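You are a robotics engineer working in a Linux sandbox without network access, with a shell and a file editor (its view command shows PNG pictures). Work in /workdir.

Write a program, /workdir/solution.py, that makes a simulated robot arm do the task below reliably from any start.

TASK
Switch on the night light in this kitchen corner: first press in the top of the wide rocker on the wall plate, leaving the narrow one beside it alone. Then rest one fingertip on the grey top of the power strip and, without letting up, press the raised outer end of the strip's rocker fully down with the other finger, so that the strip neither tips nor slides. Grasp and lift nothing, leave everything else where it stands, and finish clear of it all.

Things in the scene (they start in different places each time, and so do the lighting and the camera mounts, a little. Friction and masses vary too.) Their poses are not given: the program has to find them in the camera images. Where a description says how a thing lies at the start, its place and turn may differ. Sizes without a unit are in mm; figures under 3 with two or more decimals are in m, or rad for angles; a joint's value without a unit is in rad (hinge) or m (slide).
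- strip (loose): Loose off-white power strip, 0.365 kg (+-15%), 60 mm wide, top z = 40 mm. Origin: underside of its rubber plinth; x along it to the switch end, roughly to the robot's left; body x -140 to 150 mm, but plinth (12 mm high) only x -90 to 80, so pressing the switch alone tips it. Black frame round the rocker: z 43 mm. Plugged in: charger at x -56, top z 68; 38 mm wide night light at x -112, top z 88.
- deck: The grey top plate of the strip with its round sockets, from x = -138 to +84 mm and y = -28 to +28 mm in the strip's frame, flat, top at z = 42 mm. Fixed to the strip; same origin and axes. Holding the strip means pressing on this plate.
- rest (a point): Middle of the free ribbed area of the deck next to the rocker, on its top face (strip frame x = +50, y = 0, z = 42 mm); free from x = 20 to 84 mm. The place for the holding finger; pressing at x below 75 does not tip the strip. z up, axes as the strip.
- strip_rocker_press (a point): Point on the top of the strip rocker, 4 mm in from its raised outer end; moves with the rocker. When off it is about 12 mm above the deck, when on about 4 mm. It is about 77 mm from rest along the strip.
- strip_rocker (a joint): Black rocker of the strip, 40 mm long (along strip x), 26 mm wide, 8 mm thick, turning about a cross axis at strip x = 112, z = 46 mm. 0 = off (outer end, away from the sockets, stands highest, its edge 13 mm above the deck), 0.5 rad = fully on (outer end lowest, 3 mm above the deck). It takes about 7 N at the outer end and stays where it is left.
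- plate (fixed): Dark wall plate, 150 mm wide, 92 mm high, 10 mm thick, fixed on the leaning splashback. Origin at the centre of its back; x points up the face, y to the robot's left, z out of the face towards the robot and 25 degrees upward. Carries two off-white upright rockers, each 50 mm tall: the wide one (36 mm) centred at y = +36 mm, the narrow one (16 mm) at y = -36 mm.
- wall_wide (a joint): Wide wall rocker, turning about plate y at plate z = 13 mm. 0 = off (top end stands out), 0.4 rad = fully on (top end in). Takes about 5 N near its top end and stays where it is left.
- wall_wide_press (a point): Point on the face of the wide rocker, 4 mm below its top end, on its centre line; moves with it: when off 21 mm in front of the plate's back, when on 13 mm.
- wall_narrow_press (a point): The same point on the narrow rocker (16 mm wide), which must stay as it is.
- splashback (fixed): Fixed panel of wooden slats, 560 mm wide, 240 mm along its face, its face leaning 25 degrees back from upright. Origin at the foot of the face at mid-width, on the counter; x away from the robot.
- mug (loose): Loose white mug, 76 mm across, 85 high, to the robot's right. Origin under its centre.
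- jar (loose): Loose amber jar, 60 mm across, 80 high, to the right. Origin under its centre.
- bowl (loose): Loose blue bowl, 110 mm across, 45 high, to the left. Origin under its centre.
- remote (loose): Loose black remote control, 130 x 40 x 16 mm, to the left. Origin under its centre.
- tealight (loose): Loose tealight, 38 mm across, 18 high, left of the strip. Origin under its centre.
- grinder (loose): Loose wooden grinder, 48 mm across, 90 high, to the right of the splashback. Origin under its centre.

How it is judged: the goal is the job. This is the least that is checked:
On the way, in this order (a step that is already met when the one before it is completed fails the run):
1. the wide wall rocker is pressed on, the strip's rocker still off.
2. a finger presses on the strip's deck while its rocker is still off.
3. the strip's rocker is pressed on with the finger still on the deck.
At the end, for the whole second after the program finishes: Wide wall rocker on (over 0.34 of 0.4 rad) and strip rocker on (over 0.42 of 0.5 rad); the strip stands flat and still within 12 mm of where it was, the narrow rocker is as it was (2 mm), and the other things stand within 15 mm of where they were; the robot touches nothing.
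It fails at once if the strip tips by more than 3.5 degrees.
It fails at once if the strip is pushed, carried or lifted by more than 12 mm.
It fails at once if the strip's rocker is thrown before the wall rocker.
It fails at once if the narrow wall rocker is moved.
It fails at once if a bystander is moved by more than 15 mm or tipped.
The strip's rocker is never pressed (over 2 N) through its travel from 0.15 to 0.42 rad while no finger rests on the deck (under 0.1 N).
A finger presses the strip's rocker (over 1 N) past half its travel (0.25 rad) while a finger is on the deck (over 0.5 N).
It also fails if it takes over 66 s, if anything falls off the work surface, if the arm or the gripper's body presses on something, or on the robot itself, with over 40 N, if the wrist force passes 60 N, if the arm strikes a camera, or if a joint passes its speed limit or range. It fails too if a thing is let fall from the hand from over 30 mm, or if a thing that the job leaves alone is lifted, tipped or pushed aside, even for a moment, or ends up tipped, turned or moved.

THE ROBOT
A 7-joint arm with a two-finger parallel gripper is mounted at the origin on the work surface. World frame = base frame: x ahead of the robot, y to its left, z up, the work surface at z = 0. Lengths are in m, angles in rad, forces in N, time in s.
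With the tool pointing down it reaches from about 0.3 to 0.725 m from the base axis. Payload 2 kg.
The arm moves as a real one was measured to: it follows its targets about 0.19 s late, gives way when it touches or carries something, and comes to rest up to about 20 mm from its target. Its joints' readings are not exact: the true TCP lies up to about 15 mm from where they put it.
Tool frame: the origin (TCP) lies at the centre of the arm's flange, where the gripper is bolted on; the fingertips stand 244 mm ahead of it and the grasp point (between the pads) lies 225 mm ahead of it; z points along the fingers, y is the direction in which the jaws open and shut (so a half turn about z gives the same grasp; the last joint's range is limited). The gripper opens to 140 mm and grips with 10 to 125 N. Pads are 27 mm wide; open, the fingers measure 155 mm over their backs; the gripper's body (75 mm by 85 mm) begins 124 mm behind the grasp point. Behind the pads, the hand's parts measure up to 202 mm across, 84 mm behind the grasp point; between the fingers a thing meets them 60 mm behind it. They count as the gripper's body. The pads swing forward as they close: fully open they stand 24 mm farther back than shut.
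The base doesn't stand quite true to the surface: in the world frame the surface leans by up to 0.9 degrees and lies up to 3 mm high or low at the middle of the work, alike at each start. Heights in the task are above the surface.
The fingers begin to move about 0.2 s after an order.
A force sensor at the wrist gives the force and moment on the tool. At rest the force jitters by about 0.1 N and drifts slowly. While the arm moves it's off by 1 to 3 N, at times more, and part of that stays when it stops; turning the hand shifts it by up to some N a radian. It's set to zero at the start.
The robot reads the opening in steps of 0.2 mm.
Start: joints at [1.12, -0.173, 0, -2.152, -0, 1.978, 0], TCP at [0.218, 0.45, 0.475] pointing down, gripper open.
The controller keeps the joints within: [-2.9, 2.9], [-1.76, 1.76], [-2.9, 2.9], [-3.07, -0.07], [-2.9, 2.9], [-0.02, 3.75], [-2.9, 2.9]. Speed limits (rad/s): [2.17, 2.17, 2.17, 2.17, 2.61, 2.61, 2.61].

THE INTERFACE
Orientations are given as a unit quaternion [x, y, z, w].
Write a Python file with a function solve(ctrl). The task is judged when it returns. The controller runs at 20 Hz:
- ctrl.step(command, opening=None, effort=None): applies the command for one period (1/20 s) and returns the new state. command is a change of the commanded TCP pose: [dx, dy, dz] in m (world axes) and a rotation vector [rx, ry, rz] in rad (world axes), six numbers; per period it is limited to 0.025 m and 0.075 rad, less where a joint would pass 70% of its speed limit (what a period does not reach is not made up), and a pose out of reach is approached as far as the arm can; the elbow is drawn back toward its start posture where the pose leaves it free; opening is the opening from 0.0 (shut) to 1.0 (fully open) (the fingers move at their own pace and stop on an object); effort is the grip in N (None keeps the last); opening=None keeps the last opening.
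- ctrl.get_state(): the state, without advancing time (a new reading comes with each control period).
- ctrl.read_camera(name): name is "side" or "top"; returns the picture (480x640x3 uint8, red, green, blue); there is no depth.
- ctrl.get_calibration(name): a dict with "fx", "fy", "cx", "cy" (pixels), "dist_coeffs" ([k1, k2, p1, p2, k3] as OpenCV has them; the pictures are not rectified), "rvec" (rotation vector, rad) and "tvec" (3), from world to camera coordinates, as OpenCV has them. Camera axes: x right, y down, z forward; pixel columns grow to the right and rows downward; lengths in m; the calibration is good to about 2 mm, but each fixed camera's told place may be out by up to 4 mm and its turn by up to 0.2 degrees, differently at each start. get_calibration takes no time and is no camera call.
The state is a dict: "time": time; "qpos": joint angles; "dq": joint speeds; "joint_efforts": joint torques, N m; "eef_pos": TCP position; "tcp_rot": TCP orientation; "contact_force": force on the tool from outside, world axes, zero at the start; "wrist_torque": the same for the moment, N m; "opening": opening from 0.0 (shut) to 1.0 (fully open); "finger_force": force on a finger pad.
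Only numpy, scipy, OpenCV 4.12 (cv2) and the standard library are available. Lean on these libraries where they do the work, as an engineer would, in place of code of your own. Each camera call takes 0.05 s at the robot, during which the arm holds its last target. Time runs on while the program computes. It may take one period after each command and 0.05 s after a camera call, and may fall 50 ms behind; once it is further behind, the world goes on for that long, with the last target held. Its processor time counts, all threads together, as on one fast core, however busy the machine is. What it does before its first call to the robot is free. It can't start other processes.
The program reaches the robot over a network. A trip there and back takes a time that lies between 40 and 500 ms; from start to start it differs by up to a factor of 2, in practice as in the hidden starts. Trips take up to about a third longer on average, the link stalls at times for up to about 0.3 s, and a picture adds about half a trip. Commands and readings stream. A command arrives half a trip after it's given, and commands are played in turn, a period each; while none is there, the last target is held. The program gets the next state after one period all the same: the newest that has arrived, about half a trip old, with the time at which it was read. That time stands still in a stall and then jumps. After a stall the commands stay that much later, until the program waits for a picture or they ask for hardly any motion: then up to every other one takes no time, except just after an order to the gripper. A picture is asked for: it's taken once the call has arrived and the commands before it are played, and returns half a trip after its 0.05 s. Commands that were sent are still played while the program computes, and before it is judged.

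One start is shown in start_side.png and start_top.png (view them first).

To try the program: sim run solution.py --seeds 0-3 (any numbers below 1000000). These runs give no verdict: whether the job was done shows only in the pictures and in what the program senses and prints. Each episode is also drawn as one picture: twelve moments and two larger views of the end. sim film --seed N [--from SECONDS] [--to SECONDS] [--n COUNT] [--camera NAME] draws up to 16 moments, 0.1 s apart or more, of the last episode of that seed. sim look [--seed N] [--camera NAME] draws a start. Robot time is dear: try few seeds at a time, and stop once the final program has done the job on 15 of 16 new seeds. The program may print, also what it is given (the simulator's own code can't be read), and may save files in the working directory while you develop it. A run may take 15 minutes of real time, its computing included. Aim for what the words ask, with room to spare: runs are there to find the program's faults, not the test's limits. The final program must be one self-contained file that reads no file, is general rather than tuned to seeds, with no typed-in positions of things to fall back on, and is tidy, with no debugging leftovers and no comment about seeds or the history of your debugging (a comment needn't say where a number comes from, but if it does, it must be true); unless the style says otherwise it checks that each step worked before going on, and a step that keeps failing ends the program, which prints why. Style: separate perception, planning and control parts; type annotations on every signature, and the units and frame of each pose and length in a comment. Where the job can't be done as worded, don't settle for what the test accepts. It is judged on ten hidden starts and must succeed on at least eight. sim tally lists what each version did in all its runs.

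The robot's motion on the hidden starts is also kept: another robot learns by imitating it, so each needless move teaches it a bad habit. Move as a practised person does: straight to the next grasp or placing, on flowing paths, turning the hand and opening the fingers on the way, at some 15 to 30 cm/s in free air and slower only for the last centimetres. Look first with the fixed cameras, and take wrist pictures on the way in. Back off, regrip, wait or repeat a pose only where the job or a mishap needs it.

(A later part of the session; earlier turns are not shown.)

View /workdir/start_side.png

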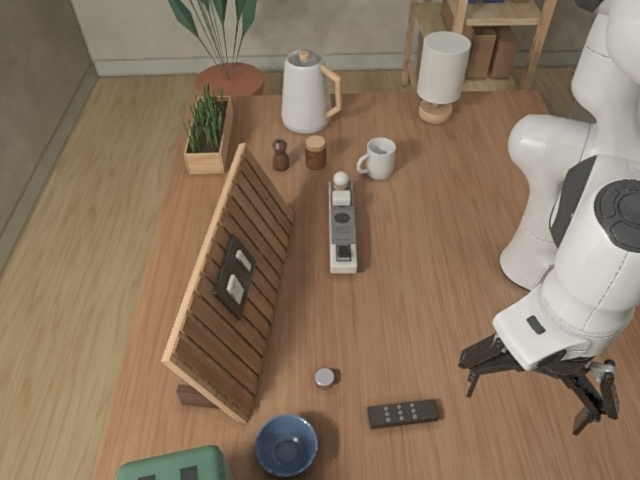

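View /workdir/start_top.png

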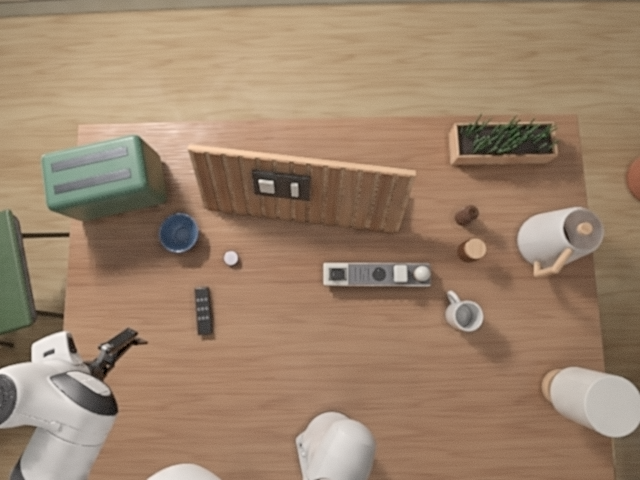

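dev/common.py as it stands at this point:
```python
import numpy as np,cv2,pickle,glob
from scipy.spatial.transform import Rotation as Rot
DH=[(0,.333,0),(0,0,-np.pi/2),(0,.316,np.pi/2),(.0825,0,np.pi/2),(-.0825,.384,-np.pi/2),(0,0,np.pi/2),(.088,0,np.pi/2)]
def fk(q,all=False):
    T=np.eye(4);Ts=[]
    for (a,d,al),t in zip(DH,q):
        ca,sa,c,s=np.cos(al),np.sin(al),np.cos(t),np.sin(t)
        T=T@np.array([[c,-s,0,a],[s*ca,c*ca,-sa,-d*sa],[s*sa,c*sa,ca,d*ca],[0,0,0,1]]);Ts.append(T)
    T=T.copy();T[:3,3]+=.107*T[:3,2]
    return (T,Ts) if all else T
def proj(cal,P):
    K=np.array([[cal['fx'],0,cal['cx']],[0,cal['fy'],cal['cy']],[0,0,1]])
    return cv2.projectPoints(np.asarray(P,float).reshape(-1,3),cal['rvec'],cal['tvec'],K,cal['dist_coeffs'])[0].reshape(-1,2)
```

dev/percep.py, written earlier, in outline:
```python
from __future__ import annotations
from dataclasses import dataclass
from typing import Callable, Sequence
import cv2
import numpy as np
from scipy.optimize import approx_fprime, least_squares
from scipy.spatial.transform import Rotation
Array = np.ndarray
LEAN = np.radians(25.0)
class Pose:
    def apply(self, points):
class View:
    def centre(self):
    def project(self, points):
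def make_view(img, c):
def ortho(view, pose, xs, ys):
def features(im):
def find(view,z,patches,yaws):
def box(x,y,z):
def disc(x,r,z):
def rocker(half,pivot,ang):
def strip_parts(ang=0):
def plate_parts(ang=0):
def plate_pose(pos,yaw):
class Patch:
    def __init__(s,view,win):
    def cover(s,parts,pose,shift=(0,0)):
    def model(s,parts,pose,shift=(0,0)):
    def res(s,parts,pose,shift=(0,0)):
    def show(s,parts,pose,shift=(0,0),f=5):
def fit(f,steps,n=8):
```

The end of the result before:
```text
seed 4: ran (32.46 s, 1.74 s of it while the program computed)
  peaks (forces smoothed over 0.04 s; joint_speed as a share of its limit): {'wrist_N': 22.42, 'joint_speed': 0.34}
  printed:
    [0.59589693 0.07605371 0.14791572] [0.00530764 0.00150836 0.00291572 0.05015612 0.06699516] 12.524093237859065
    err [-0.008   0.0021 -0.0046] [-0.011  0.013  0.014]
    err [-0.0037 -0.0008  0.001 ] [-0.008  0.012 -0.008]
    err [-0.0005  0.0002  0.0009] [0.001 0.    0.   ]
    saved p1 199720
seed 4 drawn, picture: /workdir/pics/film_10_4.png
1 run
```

View /workdir/pics/film_10_4.png

```bash
cd /workdir; python3 -c "import matplotlib" ; cat > dev/dump.py <<'E'
import sys;sys.path.insert(0,'dev')
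from common import *
d=pickle.load(open(sys.argv[1],'rb'));k=int(sys.argv[2]);a=int(sys.argv[3]) if len(sys.argv)>3 else 0;b=int(sys.argv[4]) if len(sys.argv)>4 else 10**6
np.set_printoptions(suppress=True,linewidth=220,formatter={'float':lambda x:'%7.1f'%x})
s0=d['pics'][0][2];p=s0['eef_pos'].copy();r=Rot.from_quat(s0['tcp_rot']);T=[0,0,.244]
notes={}
for i,n in d['notes']: notes.setdefault(i,[]).append(n)
for i,(c,o,s) in enumerate(d['log']):
    p=p+c[:3];r=Rot.from_rotvec(c[3:])*r;rm=Rot.from_quat(s['tcp_rot'])
    if not a<=i<b: continue
    if i in notes: print('--',notes[i])
    if i%k==0: print('%3d %5.2f'%(i,s['time']),(s['eef_pos']+rm.apply(T))*1e3,(p+r.apply(T)-s['eef_pos']-rm.apply(T))*1e3,(r*rm.inv()).as_rotvec()*1e3,s['contact_force'],s['wrist_torque']*100,'%.1f %.1f'%(s['opening']*140,s['finger_force']))
E
python3 dev/dump.py data/p1_199720.pkl 3
python3 - <<'E'
import sys;sys.path.insert(0,'dev')
from common import *
from percep import montage
d=pickle.load(open('data/p1_199720.pkl','rb'));ims=[]
for n,im,s,i in d['pics'][2:]:
    R=Rot.from_quat(s['tcp_rot']);h=s['opening']*.07;z=.244-.1*(1-np.sqrt(1-(h/.1-.037)**2))
    P=R.apply([[x,y,z] for x in(-.0135,.0135) for y in(-h-.0075,-h,h,h+.0075)])+s['eef_pos'];uv=proj(d['cal'][n],P);b=(uv.mean(0)-[50,60]).astype(int)
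    c=cv2.resize(im[b[1]:b[1]+100,b[0]:b[0]+100],None,fx=5,fy=5,interpolation=cv2.INTER_CUBIC)
    for p in uv: cv2.circle(c,tuple(np.round((p-b+.5)*5-.5).astype(int)),2,(0,255,0),-1)
    ims.append(c);print(n,i,s['time'],s['qpos'].round(2))
montage(ims,4)
E
```

View /tmp/a.png

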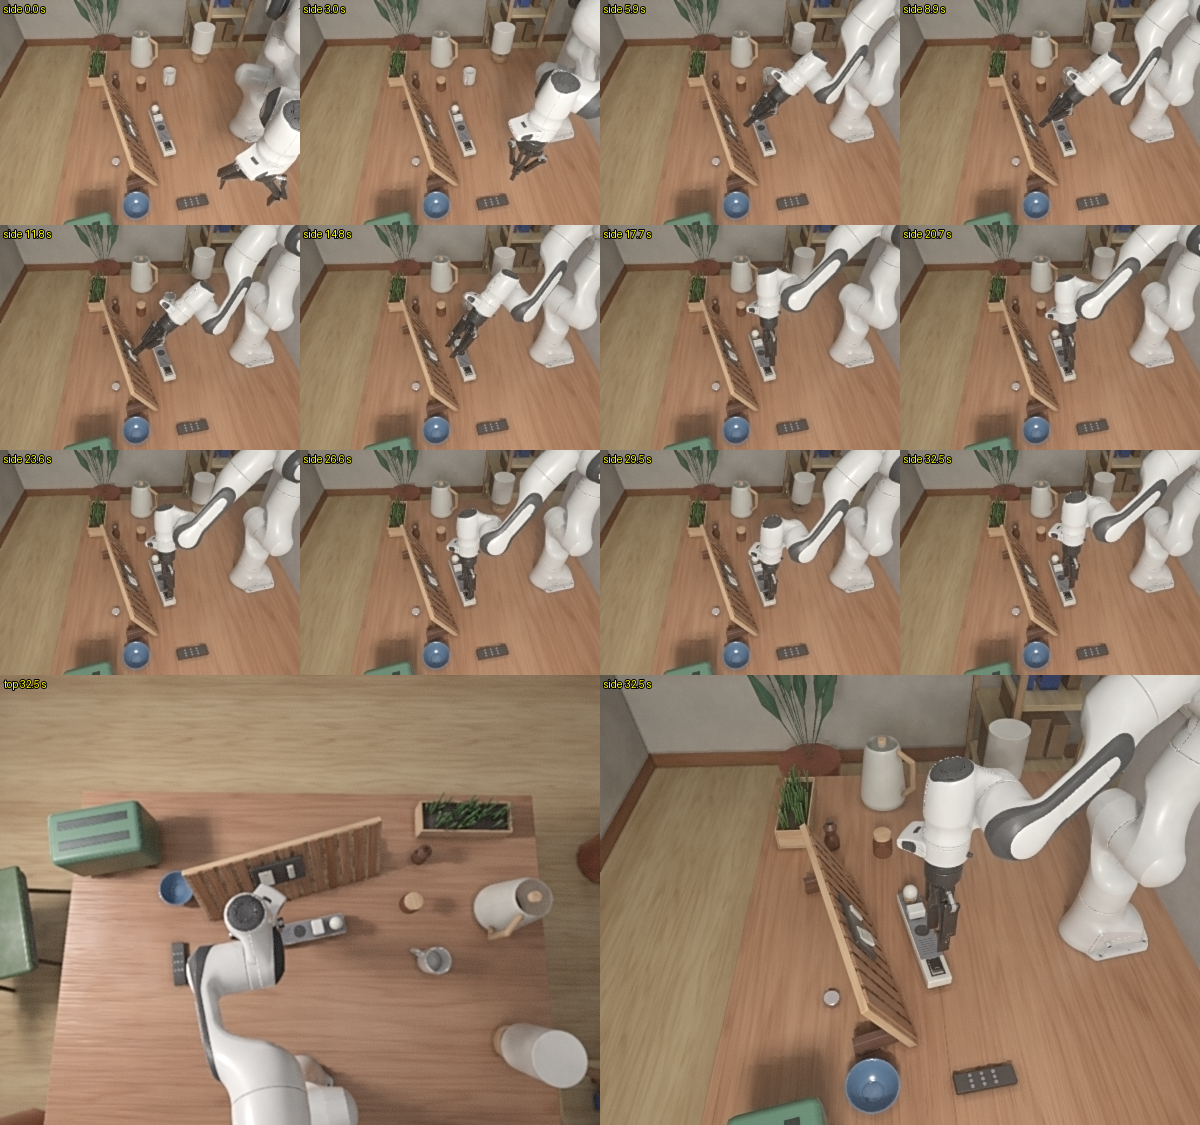

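```text
-- [('wall',)]
  0  1.83 [  217.6   449.5   229.3] [    0.2    -0.3    -0.0] [    0.4    -0.5    -0.7] [    0.0    -0.1    -0.1] [    0.3     0.5     0.0] 140.0 0.0
  3  1.98 [  217.6   449.5   229.3] [    3.9    -4.6    -0.6] [    6.6    -8.0   -10.5] [    0.2     0.0     0.1] [    0.3    -0.3     0.1] 140.0 0.0
  6  2.14 [  217.6   449.0   228.8] [   11.5   -13.1    -1.4] [   20.1   -24.2   -30.5] [   -0.4     0.8    -0.1] [    5.6     1.4     0.2] 119.7 0.0
  9  2.28 [  220.1   446.8   226.3] [   20.3   -24.0    -0.5] [   37.7   -48.0   -54.0] [   -0.6     1.1    -0.0] [    8.1     4.4     0.1] 84.4 0.0
 12  2.43 [  228.5   440.5   222.8] [   26.1   -34.4     0.8] [   50.0   -69.1   -75.9] [    0.1     0.8    -0.1] [    6.1     4.6     0.3] 46.7 0.0
 15  2.59 [  243.6   426.6   220.6] [   28.0   -40.2     0.3] [   59.3   -80.4   -91.3] [   -0.4     0.7     0.1] [    0.3     9.2    -0.1] 7.3 0.0
 18  2.74 [  260.4   408.9   219.2] [   30.3   -44.7    -1.2] [   67.0   -88.8  -102.5] [   -0.2     1.2     0.1] [   -4.4    15.8     1.0] 0.0 0.0
 21  2.89 [  279.0   387.9   217.1] [   32.5   -47.8    -2.4] [   73.0   -95.3  -110.9] [   -0.1     1.3     0.6] [  -11.7    25.7     1.2] 0.0 0.0
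 24  3.03 [  298.3   365.7   214.4] [   35.5   -51.1    -3.0] [   79.3  -102.7  -120.0] [   -0.5     0.8    -0.6] [  -17.3    34.5     1.2] 0.0 0.0
 27  3.19 [  321.4   338.8   210.7] [   35.5   -50.5    -2.9] [   80.1  -104.2  -120.8] [    0.9     0.5    -0.1] [  -24.2    45.1     1.1] 0.0 0.0
 30  3.34 [  344.1   312.1   207.0] [   36.2   -50.4    -2.8] [   80.7  -106.0  -122.8] [    0.5     0.1    -0.1] [  -29.8    57.9     1.2] 0.0 0.0
 33  3.49 [  367.3   284.7   203.2] [   36.4   -49.5    -2.5] [   79.2  -105.6  -122.8] [   -0.3     1.1    -0.7] [  -33.3    71.0     0.7] 0.0 0.0
 36  3.64 [  390.4   257.2   199.5] [   36.1   -47.6    -2.2] [   76.2  -102.6  -120.7] [   -0.1     1.9    -1.6] [  -36.7    82.3     2.1] 0.0 0.0
 39  3.79 [  413.1   230.2   196.1] [   35.2   -45.0    -2.0] [   72.1   -97.0  -116.4] [   -0.1     1.1    -0.5] [  -40.7    96.4     0.3] 0.0 0.0
 42  3.93 [  433.4   205.5   193.5] [   35.2   -42.9    -2.4] [   68.7   -91.4  -113.0] [   -0.0     0.7    -0.9] [  -42.0   106.7     1.3] 0.0 0.0
 45  3.97 [  437.8   199.8   193.4] [   49.1   -57.4    -4.9] [   89.6  -116.5  -147.6] [   -0.1     0.1    -1.5] [  -41.8   108.6     0.6] 0.0 0.0
 48  4.24 [  467.7   159.0   191.2] [   35.0   -34.1    -4.9] [   59.3   -73.5   -96.9] [    0.5    -1.2    -1.9] [  -57.6   123.1   -12.4] 0.0 0.0
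 51  4.39 [  474.3   153.1   190.1] [   41.2   -42.3    -5.6] [   66.0   -84.0  -110.8] [   -0.8     2.1    -1.1] [  -28.9   136.9    12.0] 0.0 0.0
 54  4.54 [  488.2   140.5   191.5] [   36.6   -39.9    -8.3] [   55.9   -68.2  -100.0] [   -0.1     2.1    -1.4] [  -33.4   136.7     7.4] 0.0 0.0
 57  4.68 [  502.0   123.1   189.5] [   28.0   -28.4    -7.0] [   44.0   -51.4   -73.9] [    0.5     0.5    -1.6] [  -39.9   144.0    -0.4] 0.0 0.0
 60  4.84 [  513.5   108.3   185.3] [   17.5   -14.7    -3.1] [   28.3   -31.5   -42.9] [    0.3     1.2    -0.4] [  -37.8   148.8    -0.5] 0.0 0.0
 63  4.99 [  519.7    99.7   181.3] [   11.3    -6.1     1.0] [   17.9   -19.0   -24.0] [    0.1     1.0    -1.4] [  -36.9   153.0     0.1] 0.0 0.0
 66  5.14 [  522.3    95.7   178.3] [    8.7    -2.1     4.0] [   13.1   -14.4   -15.6] [   -0.1     1.5    -1.5] [  -34.7   155.8     1.0] 0.0 0.0
 69  5.28 [  522.7    95.4   177.5] [    8.4    -1.8     4.8] [   11.8   -13.8   -14.3] [   -0.1     1.4    -1.0] [  -32.2   154.9     4.5] 0.0 0.0
 72  5.44 [  522.9    95.5   177.7] [    8.2    -1.9     4.5] [   11.1   -13.0   -14.0] [   -0.1     1.5    -0.9] [  -31.8   153.5     3.6] 0.0 0.0
 75  5.59 [  522.9    95.5   177.8] [    8.1    -1.9     4.5] [   11.0   -12.9   -13.9] [    0.1     1.5    -0.8] [  -32.4   154.3     3.7] 0.0 0.0
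 78  5.74 [  522.9    95.5   177.8] [    8.1    -1.9     4.5] [   10.9   -12.8   -13.9] [    0.1     1.4    -0.9] [  -32.1   153.8     3.9] 0.0 0.0
 81  6.17 [  522.9    95.5   177.8] [    9.4    -2.2     5.2] [   12.6   -14.8   -16.1] [   -0.0     1.5    -0.9] [  -32.8   153.8     3.2] 0.0 0.0
 84  6.33 [  523.1    95.6   178.1] [   13.5    -3.3     7.2] [   17.7   -20.9   -23.0] [   -0.2     1.2    -1.1] [  -33.0   155.9     3.3] 0.0 0.0
 87  6.47 [  525.1    95.3   180.4] [   14.0    -3.6     6.4] [   17.3   -19.5   -24.0] [   -0.4     1.0    -1.3] [  -32.9   156.5     4.0] 0.0 0.0
 90  6.62 [  528.3    94.3   182.7] [   10.8    -2.6     4.0] [   13.6   -13.4   -19.1] [    0.0     1.1    -0.7] [  -34.3   154.0     2.2] 0.0 0.0
 93  6.77 [  530.1    93.7   183.2] [    9.1    -2.0     3.6] [   12.5   -11.8   -16.9] [    0.3     1.0    -0.9] [  -33.5   155.0     2.7] 0.0 0.0
 96  6.92 [  530.5    93.6   182.9] [    8.7    -1.9     3.9] [   12.3   -12.1   -16.4] [    0.3     1.0    -1.0] [  -33.5   155.0     3.0] 0.0 0.0
 99  7.07 [  530.5    93.6   182.8] [    8.6    -2.0     3.9] [   12.2   -12.2   -16.4] [    0.1     1.0    -0.9] [  -33.4   155.2     2.7] 0.0 0.0
102  7.22 [  530.5    93.6   182.8] [    8.6    -1.9     4.0] [   12.2   -12.2   -16.3] [    0.2     1.0    -0.9] [  -33.4   155.4     2.8] 0.0 0.0
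-- [('push',)]
105  7.67 [  530.5    93.6   182.8] [    9.9    -1.5     3.3] [   12.2   -12.1   -16.3] [    0.3     1.1    -0.9] [  -33.6   155.5     3.1] 0.0 0.0
108  7.82 [  530.7    93.7   182.9] [   11.7    -0.9     2.3] [   12.1   -11.8   -16.3] [    0.5     1.0    -0.9] [  -34.1   155.8     2.9] 0.0 0.0
111  7.97 [  531.9    93.7   182.6] [   12.4    -0.4     1.6] [   11.9   -10.9   -16.3] [    0.1     1.5    -1.2] [  -32.4   156.7     3.5] 0.0 0.0
114  8.12 [  533.7    93.7   181.8] [   12.6     0.3     1.5] [   12.2   -10.7   -16.1] [    0.1     1.2    -1.1] [  -33.0   156.8     3.4] 0.0 0.0
117  8.28 [  535.6    93.6   180.7] [   12.6     1.0     1.6] [   12.7   -10.8   -15.8] [    0.2     1.7    -1.0] [  -31.9   157.0     3.8] 0.0 0.0
120  8.42 [  537.5    93.5   179.8] [   12.6     1.8     1.6] [   13.1   -10.8   -15.6] [   -0.2     1.5    -1.1] [  -31.8   157.0     3.4] 0.0 0.0
123  8.57 [  539.5    93.4   178.8] [   12.6     2.5     1.6] [   13.6   -10.7   -15.4] [   -0.2     1.3    -1.3] [  -32.0   157.3     3.5] 0.0 0.0
126  8.72 [  541.4    93.4   177.9] [   12.6     3.1     1.6] [   14.2   -10.6   -15.4] [   -0.1     1.3    -1.1] [  -33.1   156.6     3.0] 0.0 0.0
129  8.88 [  543.4    94.0   176.9] [   12.6     3.2     1.6] [   14.9   -10.6   -16.2] [   -0.1     0.8    -1.0] [  -33.5   157.3     3.2] 0.0 0.0
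132  9.03 [  545.3    94.5   175.9] [   12.6     3.2     1.6] [   15.2   -10.7   -16.3] [   -0.2     1.3    -1.1] [  -33.1   157.9     2.8] 0.0 0.0
135  9.17 [  547.2    94.9   175.1] [   12.7     3.5     1.6] [   15.1   -10.8   -15.5] [   -0.3     1.2    -0.3] [  -32.2   156.5     4.4] 0.0 0.0
138  9.32 [  549.3    95.2   174.1] [   12.5     3.8     1.6] [   14.8   -11.0   -14.4] [   -0.3     1.1    -0.6] [  -32.8   158.0     3.5] 0.0 0.0
141  9.47 [  551.2    95.4   173.1] [   12.5     4.2     1.6] [   14.4   -11.2   -13.2] [    0.0     1.2    -0.4] [  -33.1   156.4     3.4] 0.0 0.0
144  9.62 [  553.2    95.6   172.2] [   12.4     4.7     1.6] [   14.1   -11.4   -11.8] [    0.1     1.0    -0.6] [  -32.7   156.2     2.1] 0.0 0.0
147  9.78 [  555.2    95.7   171.2] [   12.4     5.2     1.6] [   13.7   -11.6   -10.4] [    0.1     1.0    -1.0] [  -32.0   157.2     3.1] 0.0 0.0
150  9.92 [  557.1    95.8   170.4] [   12.5     5.7     1.5] [   13.4   -11.8    -9.0] [   -0.1     1.0    -0.8] [  -31.3   157.2     3.3] 0.0 0.0
153 10.07 [  559.2    95.8   169.4] [   12.3     6.3     1.6] [   13.1   -11.9    -7.4] [   -0.3     1.3    -1.1] [  -30.9   157.1     3.5] 0.0 0.0
156 10.22 [  561.2    95.8   168.4] [   12.2     7.0     1.5] [   12.9   -12.1    -6.0] [   -0.1     1.5    -0.9] [  -30.5   156.8     3.8] 0.0 0.0
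159 10.37 [  563.1    95.9   167.5] [   12.3     7.4     1.5] [   12.6   -12.2    -4.9] [   -0.4     1.2    -0.9] [  -31.2   157.4     2.7] 0.0 0.0
162 10.53 [  565.1    96.7   166.6] [   12.2     7.3     1.5] [   12.1   -12.5    -4.6] [   -0.5     1.2    -0.8] [  -30.9   157.5     3.2] 0.0 0.0
165 10.68 [  567.0    97.6   165.6] [   12.2     7.1     1.5] [   11.8   -12.7    -4.5] [   -0.0     1.2    -0.8] [  -30.4   157.3     3.7] 0.0 0.0
168 10.82 [  568.9    98.3   164.7] [   12.3     6.9     1.5] [   11.7   -12.8    -4.6] [   -0.3     1.1    -1.2] [  -30.9   157.7     3.5] 0.0 0.0
171 10.97 [  570.8    99.0   163.8] [   12.4     6.9     1.4] [   11.7   -12.9    -4.7] [    0.1     1.5    -0.7] [  -29.9   157.1     3.5] 0.0 0.0
174 11.12 [  571.7    99.4   163.4] [   13.4     7.1     0.8] [   11.5   -12.5    -4.8] [   -8.3    -0.8     3.8] [  -55.2   243.9     0.5] -0.0 4.7
177 11.27 [  571.7    99.4   163.4] [   15.3     7.8    -0.1] [   11.5   -12.5    -4.7] [   -8.3    -0.7     3.8] [  -52.1   248.1     5.5] -0.0 4.7
180 11.42 [  571.7    99.3   163.4] [   17.2     8.4    -1.0] [   11.3   -12.5    -4.5] [   -8.9    -0.6     4.1] [  -51.4   244.8     5.4] -0.0 4.9
183 11.57 [  572.0    99.5   163.3] [   18.9     8.9    -1.9] [   10.3   -11.3    -4.2] [   -8.9    -0.9     4.5] [  -51.3   236.3     2.2] -0.0 5.1
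186 11.72 [  572.7    99.7   163.3] [   20.1     9.3    -2.9] [    9.4    -9.3    -4.3] [   -8.9    -0.7     4.7] [  -49.5   232.5     4.4] -0.0 5.3
189 11.88 [  574.3   100.1   163.2] [   20.5     9.5    -3.7] [    9.6    -7.7    -5.1] [   -9.4    -1.2     5.1] [  -46.6   231.5     6.5] -0.0 5.5
192 12.03 [  576.2   100.7   162.8] [   20.5     9.5    -4.3] [   10.4    -6.7    -6.1] [  -12.4    -1.8     7.2] [  -55.6   268.0     7.7] 0.0 7.8
-- [('hold',)]
195 12.18 [  576.3   100.8   162.8] [   20.4     9.4    -4.2] [   10.3    -6.5    -6.2] [  -18.5    -3.5    10.5] [  -80.9   325.5    -4.5] 0.0 11.1
198 12.32 [  576.3   100.8   162.8] [   20.4     9.4    -4.2] [   10.3    -6.5    -6.2] [  -18.6    -3.4    10.3] [  -78.3   329.9    -1.8] 0.0 11.0
201 12.47 [  576.3   100.8   162.8] [   20.4     9.4    -4.2] [   10.3    -6.5    -6.2] [  -18.4    -3.5    10.4] [  -80.1   328.3    -2.8] 0.0 11.0
204 12.62 [  576.3   100.8   162.8] [   20.4     9.4    -4.2] [   10.3    -6.5    -6.2] [  -18.3    -3.7    10.4] [  -83.9   327.9    -7.2] 0.0 11.1
207 12.77 [  576.3   100.9   162.8] [   20.4     9.4    -4.2] [   10.3    -6.5    -6.2] [  -18.4    -3.9    10.4] [  -89.0   326.5   -12.5] 0.0 11.1
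-- [('back',)]
210 13.22 [  576.3   100.9   162.8] [   17.8     8.5    -2.9] [   10.4    -6.5    -6.3] [  -18.4    -4.2    10.4] [  -95.7   326.3   -18.8] 0.0 11.1
213 13.36 [  576.3   100.9   162.8] [    6.4     4.9     2.6] [   10.4    -6.5    -6.3] [  -18.4    -4.3    10.2] [  -96.1   325.2   -19.6] 0.0 11.1
216 13.52 [  576.1   100.8   162.9] [   -9.6    -0.3    10.5] [   10.2    -6.4    -6.2] [   -9.5    -2.0     5.0] [  -73.3   242.0   -17.7] 0.0 5.9
219 13.67 [  575.5   100.8   163.6] [  -25.1    -5.5    17.7] [    9.4    -5.5    -6.0] [    0.5     2.1    -0.9] [  -27.8   154.8     6.8] -0.0 0.0
222 13.82 [  570.0   101.5   168.3] [  -31.1    -9.8    18.6] [    3.6    -0.1    -6.0] [    0.9     1.1    -1.6] [  -31.1   154.5     4.4] -0.0 0.0
-- [('strip',)]
225 13.97 [  557.3    99.3   175.9] [  -21.2    -8.5    12.1] [   -1.3     2.6    -4.3] [   -0.2     1.8    -0.7] [  -33.7   160.4     4.5] -0.0 0.0
228 14.12 [  547.4    96.5   182.9] [  -14.5    -5.3     3.3] [   -3.8    26.3     0.3] [   -0.1     1.4    -0.9] [  -34.2   159.7     2.3] -0.0 0.0
231 14.27 [  541.0    93.3   184.5] [  -14.7    -1.2    -2.1] [    2.1    63.9     5.4] [   -0.3     1.7    -1.0] [  -30.3   158.5     5.9] 16.2 0.0
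234 14.42 [  534.8    88.9   179.2] [  -17.7     4.4    -2.1] [   11.7    96.0    12.5] [    0.7     1.0    -0.8] [  -35.2   151.6     0.4] 53.6 0.0
237 14.57 [  523.9    89.1   171.0] [  -18.1     5.7    -0.3] [   13.0   115.8    20.2] [   -0.2     1.0    -0.7] [  -35.1   147.5     1.2] 60.0 0.0
240 14.72 [  513.2    90.9   165.4] [  -20.2     5.5    -2.0] [   16.2   136.1    25.3] [   -0.2     1.5    -1.2] [  -33.2   133.0     4.8] 60.0 0.0
243 14.87 [  502.3    91.7   160.4] [  -22.7     6.5    -4.8] [   19.2   156.1    33.3] [    0.6     1.3    -0.8] [  -34.1   118.7     2.4] 60.0 0.0
246 15.02 [  489.1    93.0   154.2] [  -23.0     7.1    -6.4] [   20.0   164.5    36.9] [   -0.0     0.8    -0.6] [  -37.5   103.7     1.6] 60.0 0.0
249 15.18 [  474.0    95.1   146.9] [  -20.9     6.6    -6.7] [   18.0   160.1    37.0] [    0.2     1.5    -1.2] [  -40.3    86.8     0.3] 60.0 0.0
252 15.32 [  458.5    98.8   142.1] [  -17.4     4.6    -8.8] [    9.9   155.4    34.8] [    0.5     1.0    -0.4] [  -42.6    67.7     1.3] 60.0 0.0
255 15.47 [  444.2   101.7   137.5] [  -13.4     3.0   -10.3] [    1.4   144.3    32.8] [   -0.1     1.3    -0.2] [  -46.5    50.5     1.2] 60.0 0.0
258 15.62 [  432.5   103.6   131.6] [   -9.8     2.2    -9.2] [   -2.2   124.3    30.7] [   -0.4     1.1     0.1] [  -49.8    36.0     0.0] 60.0 0.0
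261 15.77 [  424.1   104.7   125.9] [   -6.5     1.8    -6.6] [   -1.8    99.0    28.0] [   -0.1     1.0     0.1] [  -50.8    22.2    -0.2] 60.0 0.0
264 15.93 [  417.8   105.0   120.2] [   -2.2     1.7    -2.0] [   -1.1    58.7    23.7] [    0.6     0.7     0.1] [  -53.7     9.1    -0.4] 60.0 0.0
267 15.98 [  416.5   105.1   118.5] [   -0.8     1.6    -0.3] [   -1.1    44.3    22.0] [    0.0     1.0    -0.5] [  -52.3     7.6    -1.1] 60.0 0.0
270 16.22 [  415.5   107.0   114.9] [    0.2    -0.2     3.4] [    1.8    18.8    16.6] [   -0.1     1.2    -0.2] [  -51.2     0.9    -0.6] 60.0 0.0
273 16.37 [  415.5   107.9   114.7] [    0.2    -1.1     3.6] [    3.0    16.5    15.5] [   -0.2     0.8    -0.1] [  -51.0     0.6    -1.2] 60.0 0.0
276 16.52 [  415.3   107.7   115.1] [    0.3    -1.0     3.1] [    2.7    16.5    15.5] [   -0.3     0.8     0.1] [  -51.7     1.0    -0.6] 60.0 0.0
279 16.68 [  415.3   107.3   115.5] [    0.4    -0.5     2.7] [    2.6    16.9    15.9] [   -0.0     0.8     0.2] [  -51.4     0.7    -1.1] 60.0 0.0
282 16.82 [  415.2   107.1   115.6] [    0.4    -0.4     2.7] [    3.0    17.0    15.9] [   -0.1     1.0     0.2] [  -50.8     0.8    -0.7] 60.0 0.0
285 17.33 [  415.1   106.4   115.1] [    0.6     0.3     2.4] [    5.9    16.7    15.6] [   -0.1     1.2     0.1] [  -51.4     0.9    -1.0] 60.0 0.0
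288 17.48 [  415.1   106.4   114.9] [    0.6     0.4    -7.1] [    6.1    16.5    15.7] [    0.1     1.0     0.3] [  -50.8     0.6    -1.1] 60.0 0.0
291 17.63 [  414.4   107.0   113.4] [    1.3    -0.3   -20.1] [    3.1    13.4    15.0] [    0.1     0.8     0.7] [  -49.1    -0.8    -0.8] 60.0 0.0
294 17.77 [  411.7   107.7   107.0] [    3.9    -1.0   -25.8] [   -0.7     1.2    11.7] [    0.6     1.1     0.8] [  -51.0     1.6     0.5] 60.0 0.0
297 17.93 [  411.9   107.8    94.4] [    3.8    -1.0   -16.2] [   -0.8    -6.1     9.7] [    0.3     1.6     0.3] [  -51.6    -6.6    -1.3] 60.0 0.0
300 18.08 [  411.6   106.9    82.7] [    4.1    -0.2    -4.5] [    4.9   -12.2     7.9] [    0.8     0.7    -0.3] [  -54.0    -6.7    -0.3] 60.0 0.0
303 18.23 [  411.2   106.4    78.2] [    4.5     0.4     0.0] [    9.1   -15.7     6.9] [    0.4     0.9    -0.2] [  -52.5    -7.4    -1.6] 60.0 0.0
306 18.38 [  411.5   106.3    78.2] [    4.2     0.5     0.0] [    9.1   -14.8     7.3] [    0.5     0.8     0.2] [  -50.9    -9.6    -1.1] 60.0 0.0
309 18.53 [  411.9   106.1    78.6] [    3.7     0.7    -0.4] [    8.7   -13.2     7.8] [    0.6     0.7     0.4] [  -51.2    -8.9    -0.5] 60.0 0.0
312 18.68 [  412.3   106.1    79.0] [    3.4     0.7    -0.8] [    8.4   -11.8     8.1] [    0.0     0.8     0.0] [  -51.1    -5.5    -1.1] 60.0 0.0
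315 18.83 [  412.6   106.2    79.4] [    4.1     0.8    -1.4] [   10.9   -14.3    10.9] [    0.1     1.0     0.3] [  -50.9    -4.8    -1.1] 60.0 0.0
318 18.98 [  412.9   106.5    79.7] [    5.6     0.9    -2.2] [   14.0   -19.1    14.5] [   -0.1     0.9     0.2] [  -51.0    -5.7    -1.5] 60.0 0.0
321 19.13 [  413.6   107.1    80.0] [    5.4     0.3    -2.5] [   10.3   -17.9    12.1] [   -0.1     1.1    -0.3] [  -52.4    -4.7    -0.2] 60.0 0.0
324 19.28 [  414.6   107.2    79.7] [    4.4     0.3    -2.2] [    7.0   -14.4     9.0] [    0.1     1.0    -0.1] [  -52.3    -4.9    -0.7] 60.0 0.0
327 19.43 [  414.8   107.0    79.3] [    4.2     0.4    -1.9] [    6.6   -13.8     8.0] [    0.3     1.0     0.1] [  -52.8    -4.4    -1.2] 60.0 0.0
330 19.58 [  414.8   107.1    79.2] [    4.2     0.3    -1.8] [    6.7   -13.5     7.6] [    0.1     1.1     0.1] [  -52.2    -4.1    -0.8] 60.0 0.0
333 19.73 [  414.9   107.2    79.3] [    4.1     0.3    -1.8] [    6.8   -13.0     7.6] [    0.1     1.1     0.3] [  -51.9    -4.7    -1.5] 60.0 0.0
336 19.88 [  415.0   107.1    79.3] [    4.0     0.3    -1.8] [    6.9   -12.6     7.7] [    0.0     1.3     0.1] [  -52.7    -3.5    -1.2] 60.0 0.0
339 20.32 [  415.2   106.9    79.1] [    4.0     0.4    -2.0] [    7.0   -12.3     7.7] [    0.0     1.3     0.2] [  -51.9    -3.9    -0.9] 60.0 0.0
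342 20.47 [  415.2   107.0    79.1] [    4.2     0.3    -2.5] [    6.3   -12.4     7.6] [    0.1     1.5     0.4] [  -51.1    -3.5    -1.3] 60.0 0.0
345 20.62 [  415.1   107.0    78.8] [    4.4     0.2    -2.3] [    6.3   -12.8     7.5] [    0.2     1.3     0.3] [  -51.9    -3.9    -1.0] 60.0 0.0
348 20.77 [  415.0   106.9    78.4] [    4.5     0.3    -1.9] [    6.7   -13.3     7.5] [    0.1     1.2     0.1] [  -51.1    -4.2    -1.4] 60.0 0.0
351 20.93 [  414.9   106.9    78.2] [    4.6     0.3    -1.7] [    6.9   -13.5     7.5] [    0.1     1.1     0.3] [  -51.8    -3.7    -0.6] 60.0 0.0
354 21.07 [  415.0   106.8    78.1] [    4.5     0.4    -1.6] [    7.0   -13.3     7.6] [   -0.1     1.3     0.3] [  -51.8    -3.3    -1.5] 60.0 0.0
357 21.23 [  415.1   106.8    78.1] [    4.4     0.4    -1.7] [    7.1   -13.0     7.7] [   -0.0     1.2     0.5] [  -52.2    -2.4    -1.6] 60.0 0.0
360 21.37 [  415.1   106.8    78.1] [    4.4     0.4    -1.6] [    7.2   -12.7     7.7] [   -0.2     1.4     0.3] [  -52.1    -3.1    -1.9] 60.0 0.0
-- [('down',)]
363 21.52 [  415.2   106.8    78.1] [    4.3     0.4    -3.9] [    7.2   -12.6     7.8] [   -0.2     1.3     0.4] [  -52.3    -2.9    -1.2] 60.0 0.0
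366 21.68 [  415.2   107.0    77.7] [    4.3     0.3    -5.7] [    6.6   -12.6     7.8] [   -0.2     1.4     0.7] [  -51.2    -2.6    -1.1] 60.0 0.0
369 21.82 [  415.5   107.1    76.2] [    4.0     0.1    -6.5] [    6.2   -12.7     7.7] [   -0.1     1.3     0.7] [  -52.1    -2.7    -0.6] 60.0 0.0
372 21.98 [  415.8   107.1    73.8] [    3.7     0.1    -6.3] [    6.3   -13.1     7.6] [    0.1     1.2     0.7] [  -52.1    -3.9    -1.0] 60.0 0.0
375 22.12 [  416.1   107.1    71.5] [    3.4     0.1    -6.2] [    6.4   -13.5     7.4] [    0.3     1.2     0.2] [  -52.3    -4.7    -1.3] 60.0 0.0
378 22.27 [  416.3   107.2    69.2] [    3.2     0.0    -6.2] [    6.4   -13.7     7.4] [    0.3     1.4     0.1] [  -51.6    -5.1    -1.3] 60.0 0.0
381 22.43 [  416.4   107.2    67.0] [    3.1     0.0    -6.2] [    6.4   -13.8     7.3] [    0.4     1.4     0.2] [  -51.4    -4.5    -1.5] 60.0 0.0
384 22.57 [  416.4   107.2    64.7] [    3.1     0.0    -6.2] [    6.3   -13.8     7.3] [    0.2     1.1     0.3] [  -52.4    -4.4    -1.5] 60.0 0.0
387 22.72 [  416.4   107.2    62.6] [    3.1    -0.0    -6.4] [    6.3   -13.8     7.3] [    0.1     1.0     0.5] [  -53.1    -5.2    -0.6] 60.0 0.0
390 22.88 [  416.4   107.2    60.3] [    3.1    -0.0    -6.3] [    6.2   -13.8     7.3] [    0.4     0.7     0.2] [  -52.7    -4.4    -1.0] 60.0 0.0
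393 23.02 [  416.4   107.3    58.0] [    3.1    -0.1    -6.3] [    6.2   -13.8     7.3] [    0.5     1.3     0.4] [  -52.3    -5.1    -1.2] 60.0 0.0
396 23.17 [  416.6   107.2    57.5] [    2.9    -0.0    -8.0] [    5.4   -13.7     8.7] [   -2.3     0.3     6.1] [  -49.2    85.8    14.1] 60.0 2.9
399 23.32 [  416.6   107.2    57.5] [    2.9    -0.0   -10.3] [    4.1   -13.6     9.7] [   -2.5    -0.1     7.5] [  -54.5   100.1    17.4] 60.0 3.4
-- [('hold',)]
402 23.48 [  416.6   107.2    57.5] [    2.9    -0.0   -11.8] [    2.4   -13.3    10.3] [   -3.4    -0.6     9.6] [  -56.8   123.8    21.9] 60.0 4.4
405 23.62 [  416.7   107.2    57.5] [    2.8     0.0   -11.8] [    0.9   -13.1    10.9] [   -3.8    -0.8    10.7] [  -54.9   146.9    26.6] 60.0 5.2
408 23.77 [  416.7   107.2    57.5] [    2.8     0.0   -11.8] [    0.5   -13.0    11.4] [   -4.2    -0.9    11.1] [  -54.9   155.0    27.5] 60.0 5.4
411 23.92 [  416.7   107.2    57.5] [    2.8     0.0   -11.8] [    0.6   -13.0    11.5] [   -4.2    -0.9    11.2] [  -55.4   155.1    28.3] 60.0 5.4
414 24.06 [  416.7   107.2    57.5] [    2.8     0.0   -11.8] [    0.7   -12.9    11.5] [   -4.2    -1.0    11.4] [  -55.3   156.3    28.1] 60.0 5.4
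417 24.23 [  416.7   107.2    57.5] [    2.8     0.0   -11.8] [    0.8   -12.8    11.6] [   -4.4    -0.9    11.5] [  -55.2   158.4    28.5] 60.0 5.4
-- [('roll',)]
420 24.66 [  416.7   107.2    57.5] [    2.8     0.1   -12.1] [   -9.3   -14.9    11.7] [   -4.4    -0.9    11.6] [  -55.3   160.0    28.3] 60.0 5.5
423 24.81 [  416.7   107.3    57.5] [    2.8     0.1   -12.5] [  -19.3   -16.9    11.4] [   -4.4    -2.2    12.2] [  -98.0   164.0    30.1] 60.0 5.8
426 24.95 [  416.7   107.4    57.4] [    2.8     0.0   -12.9] [  -29.0   -18.7    10.9] [   -5.4    -3.5    13.5] [ -134.8   196.2    37.5] 60.0 6.6
429 25.11 [  416.6   107.3    57.3] [    2.8     0.1   -13.1] [  -36.6   -20.0     7.1] [   -5.7    -4.0    15.0] [ -131.5   220.2    40.4] 60.0 7.3
432 25.25 [  416.3   107.3    57.1] [    3.1     0.2   -13.3] [  -40.9   -19.5    -2.1] [   -6.2    -3.6    14.9] [ -129.4   225.5    36.5] 60.0 7.4
435 25.40 [  416.2   107.4    56.8] [    3.2     0.1   -13.4] [  -41.9   -19.0    -6.2] [   -6.0    -3.6    14.8] [ -130.0   221.5    32.1] 60.0 7.4
438 25.56 [  416.2   107.5    56.4] [    3.2     0.1   -13.4] [  -40.8   -18.8    -7.1] [   -5.8    -3.6    14.8] [ -128.5   219.3    29.0] 60.0 7.4
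441 25.69 [  416.2   107.6    56.1] [    3.2    -0.0   -13.5] [  -41.5   -19.2    -7.1] [   -5.4    -3.1    14.9] [ -125.6   215.5    26.1] 60.0 7.3
444 25.86 [  416.3   107.7    55.7] [    3.2    -0.1   -13.5] [  -40.4   -19.3    -7.0] [   -5.5    -2.9    15.2] [ -117.9   212.5    22.7] 60.0 7.3
447 25.98 [  416.3   107.8    55.4] [    3.1    -0.2   -13.6] [  -41.7   -19.9    -6.9] [   -5.5    -2.3    15.2] [ -113.4   211.0    20.2] 60.0 7.3
450 26.14 [  416.3   107.9    55.1] [    3.1    -0.2   -13.6] [  -40.7   -20.0    -6.7] [   -5.2    -1.8    14.9] [ -107.3   207.7    16.9] 60.0 7.3
453 26.30 [  416.4   108.0    54.8] [    3.0    -0.3   -13.7] [  -41.3   -20.4    -6.4] [   -5.2    -1.7    14.7] [  -99.7   205.1    14.1] 60.0 7.3
456 26.46 [  416.4   108.1    54.4] [    3.0    -0.4   -13.8] [  -41.0   -20.7    -6.3] [   -5.7    -1.6    14.5] [  -92.7   203.7    11.9] 60.0 7.3
459 26.60 [  416.4   108.2    54.1] [    2.9    -0.4   -13.8] [  -41.0   -21.1    -6.1] [   -5.5    -1.4    14.6] [  -86.7   202.5     9.1] 60.0 7.2
462 26.75 [  416.5   108.2    53.7] [    2.9    -0.5   -13.8] [  -40.5   -21.4    -5.8] [   -5.7    -1.0    14.6] [  -77.1   201.2     7.1] 60.0 7.2
465 26.91 [  416.5   108.3    53.3] [    2.9    -0.6   -13.9] [  -39.4   -21.5    -5.6] [   -5.8    -0.2    14.7] [  -68.0   199.6     3.5] 60.0 7.2
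468 27.06 [  416.6   108.4    53.0] [    2.8    -0.6   -13.9] [  -38.8   -21.8    -5.3] [   -5.6    -0.0    14.8] [  -59.2   198.2     2.4] 60.0 7.2
471 27.21 [  416.6   108.5    52.6] [    2.8    -0.7   -13.9] [  -38.3   -22.0    -5.1] [   -5.1     0.3    14.9] [  -49.1   196.3     0.5] 60.0 7.1
474 27.34 [  416.7   108.5    52.3] [    2.7    -0.8   -14.0] [  -38.9   -22.2    -4.9] [   -5.1     0.4    14.7] [  -39.2   193.8    -2.3] 60.0 7.1
477 27.50 [  416.7   108.6    51.9] [    2.7    -0.9   -14.0] [  -37.7   -22.0    -4.8] [   -5.1     0.6    14.5] [  -33.9   190.2    -4.0] 60.0 7.0
480 27.66 [  416.7   108.6    51.5] [    2.7    -0.9   -14.0] [  -36.3   -21.5    -4.9] [   -5.3     0.8    14.4] [  -30.8   185.4    -5.2] 60.0 6.8
483 27.80 [  416.7   108.7    51.2] [    2.7    -1.0   -14.1] [  -36.2   -21.2    -5.0] [   -5.2     1.1    13.6] [  -25.9   179.9    -6.8] 60.0 6.7
486 27.96 [  416.8   108.8    50.8] [    2.6    -1.1   -14.1] [  -34.9   -20.3    -5.2] [   -5.1     1.1    13.4] [  -22.2   173.9    -8.7] 60.0 6.5
-- [('hold',)]
489 28.11 [  416.8   108.8    50.4] [    2.6    -1.2   -13.8] [  -27.4   -18.0    -5.5] [   -4.8     1.3    12.4] [  -16.9   165.7   -10.5] 60.0 6.2
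492 28.26 [  416.8   108.9    50.1] [    2.6    -1.3   -13.5] [  -17.6   -15.1    -5.7] [   -4.7     0.9    12.2] [  -31.3   159.3   -11.3] 60.0 6.2
495 28.40 [  416.8   108.9    50.0] [    2.6    -1.3   -13.4] [  -14.9   -14.2    -5.6] [   -4.5     0.8    12.4] [  -25.6   160.4   -11.0] 60.0 6.2
498 28.56 [  416.8   108.9    50.0] [    2.6    -1.3   -13.4] [  -14.7   -14.1    -5.5] [   -4.5     1.0    12.4] [  -26.8   159.9   -11.3] 60.0 6.2
501 28.71 [  416.8   108.9    50.0] [    2.6    -1.3   -13.4] [  -14.4   -14.1    -5.7] [   -4.5     0.8    12.4] [  -30.9   159.3   -12.0] 60.0 6.2
-- [('up',)]
504 29.18 [  416.8   109.0    49.9] [    2.6    -1.3   -12.5] [  -13.7   -13.8    -6.0] [   -4.5     0.7    12.5] [  -37.5   158.8   -11.6] 60.0 6.2
507 29.32 [  416.8   109.0    49.9] [    2.6    -1.3    -0.9] [  -13.6   -13.8    -6.0] [   -4.6     0.6    12.4] [  -37.1   158.4   -11.4] 60.0 6.2
510 29.48 [  416.9   109.0    50.1] [    2.5    -1.4    20.3] [  -13.5   -13.3    -6.4] [   -3.5     0.7     6.2] [  -28.5   128.7    -9.1] 60.0 3.1
513 29.62 [  417.9   109.0    51.5] [    1.5    -1.3    45.0] [  -13.2    -9.9    -7.8] [   -0.2     1.4    -1.0] [   -6.5    10.0    -0.2] 60.0 0.0
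516 29.78 [  420.5   109.8    65.2] [   -1.0    -2.2    57.6] [  -13.9    -4.8   -11.0] [    0.7     0.8    -0.8] [   -6.4     6.8    -0.9] 60.0 0.0
519 29.93 [  422.7   111.4    91.8] [   -3.3    -3.7    52.3] [  -16.0    -1.8   -14.5] [    0.6     0.9    -0.1] [   -5.3     5.5    -0.9] 60.0 0.0
522 30.08 [  423.8   112.5   120.6] [   -4.4    -4.8    35.1] [  -18.2     4.3   -16.1] [    0.0     1.6     0.6] [   -3.4     6.3    -0.6] 60.0 0.0
525 30.23 [  423.6   112.6   141.1] [   -4.2    -5.0    15.5] [  -19.5     9.6   -16.5] [    0.4     1.4     0.7] [   -3.9     8.4    -0.1] 60.0 0.0
528 30.38 [  423.2   112.2   150.9] [   -3.8    -4.6     5.7] [  -20.3    13.3   -16.2] [    0.2     1.8     0.4] [   -4.6     9.5    -0.9] 60.0 0.0
531 30.53 [  422.5   111.6   151.5] [   -3.1    -4.0     5.1] [  -19.5    12.0   -16.0] [    0.2     1.5    -0.7] [   -5.2     8.8    -0.8] 60.0 0.0
top 80 5.9333 [ 0.26 -0.38 -0.24 -2.98 -0.38  3.37  0.14]
side 80 6.0667 [ 0.26 -0.38 -0.24 -2.98 -0.38  3.37  0.14]
top 104 7.4167 [ 0.26 -0.37 -0.24 -2.96 -0.38  3.39  0.15]
side 104 7.575 [ 0.26 -0.37 -0.24 -2.96 -0.38  3.39  0.15]
top 209 12.975 [ 0.27 -0.15 -0.22 -2.83 -0.33  3.49  0.15]
side 209 13.1167 [ 0.27 -0.15 -0.22 -2.83 -0.33  3.49  0.15]
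top 285 17.1417 [ 0.57 -0.28 -0.49 -2.57  0.17  2.3  -0.2 ]
side 285 17.275 [ 0.56 -0.28 -0.47 -2.57  0.17  2.3  -0.2 ]
top 337 20.0333 [ 0.35 -0.16 -0.26 -2.57  0.31  2.36 -0.34]
side 337 20.1667 [ 0.34 -0.16 -0.25 -2.57  0.32  2.36 -0.34]
top 418 24.3667 [ 0.21 -0.11 -0.11 -2.58  0.39  2.41 -0.4 ]
side 418 24.5083 [ 0.21 -0.11 -0.11 -2.58  0.39  2.41 -0.4 ]
top 504 28.9833 [ 0.21 -0.12  0.03 -2.61  0.07  2.49 -0.04]
side 504 29.1333 [ 0.21 -0.12  0.03 -2.61  0.07  2.49 -0.04]
top 534 30.7833 [ 0.21 -0.32  0.02 -2.52  0.06  2.23 -0.04]
side 534 30.9167 [ 0.21 -0.32  0.02 -2.52  0.06  2.23 -0.04]
Traceback (most recent call last):
  File "<string>", line 1, in <module>
    import matplotlib
ModuleNotFoundError: No module named 'matplotlib'
```

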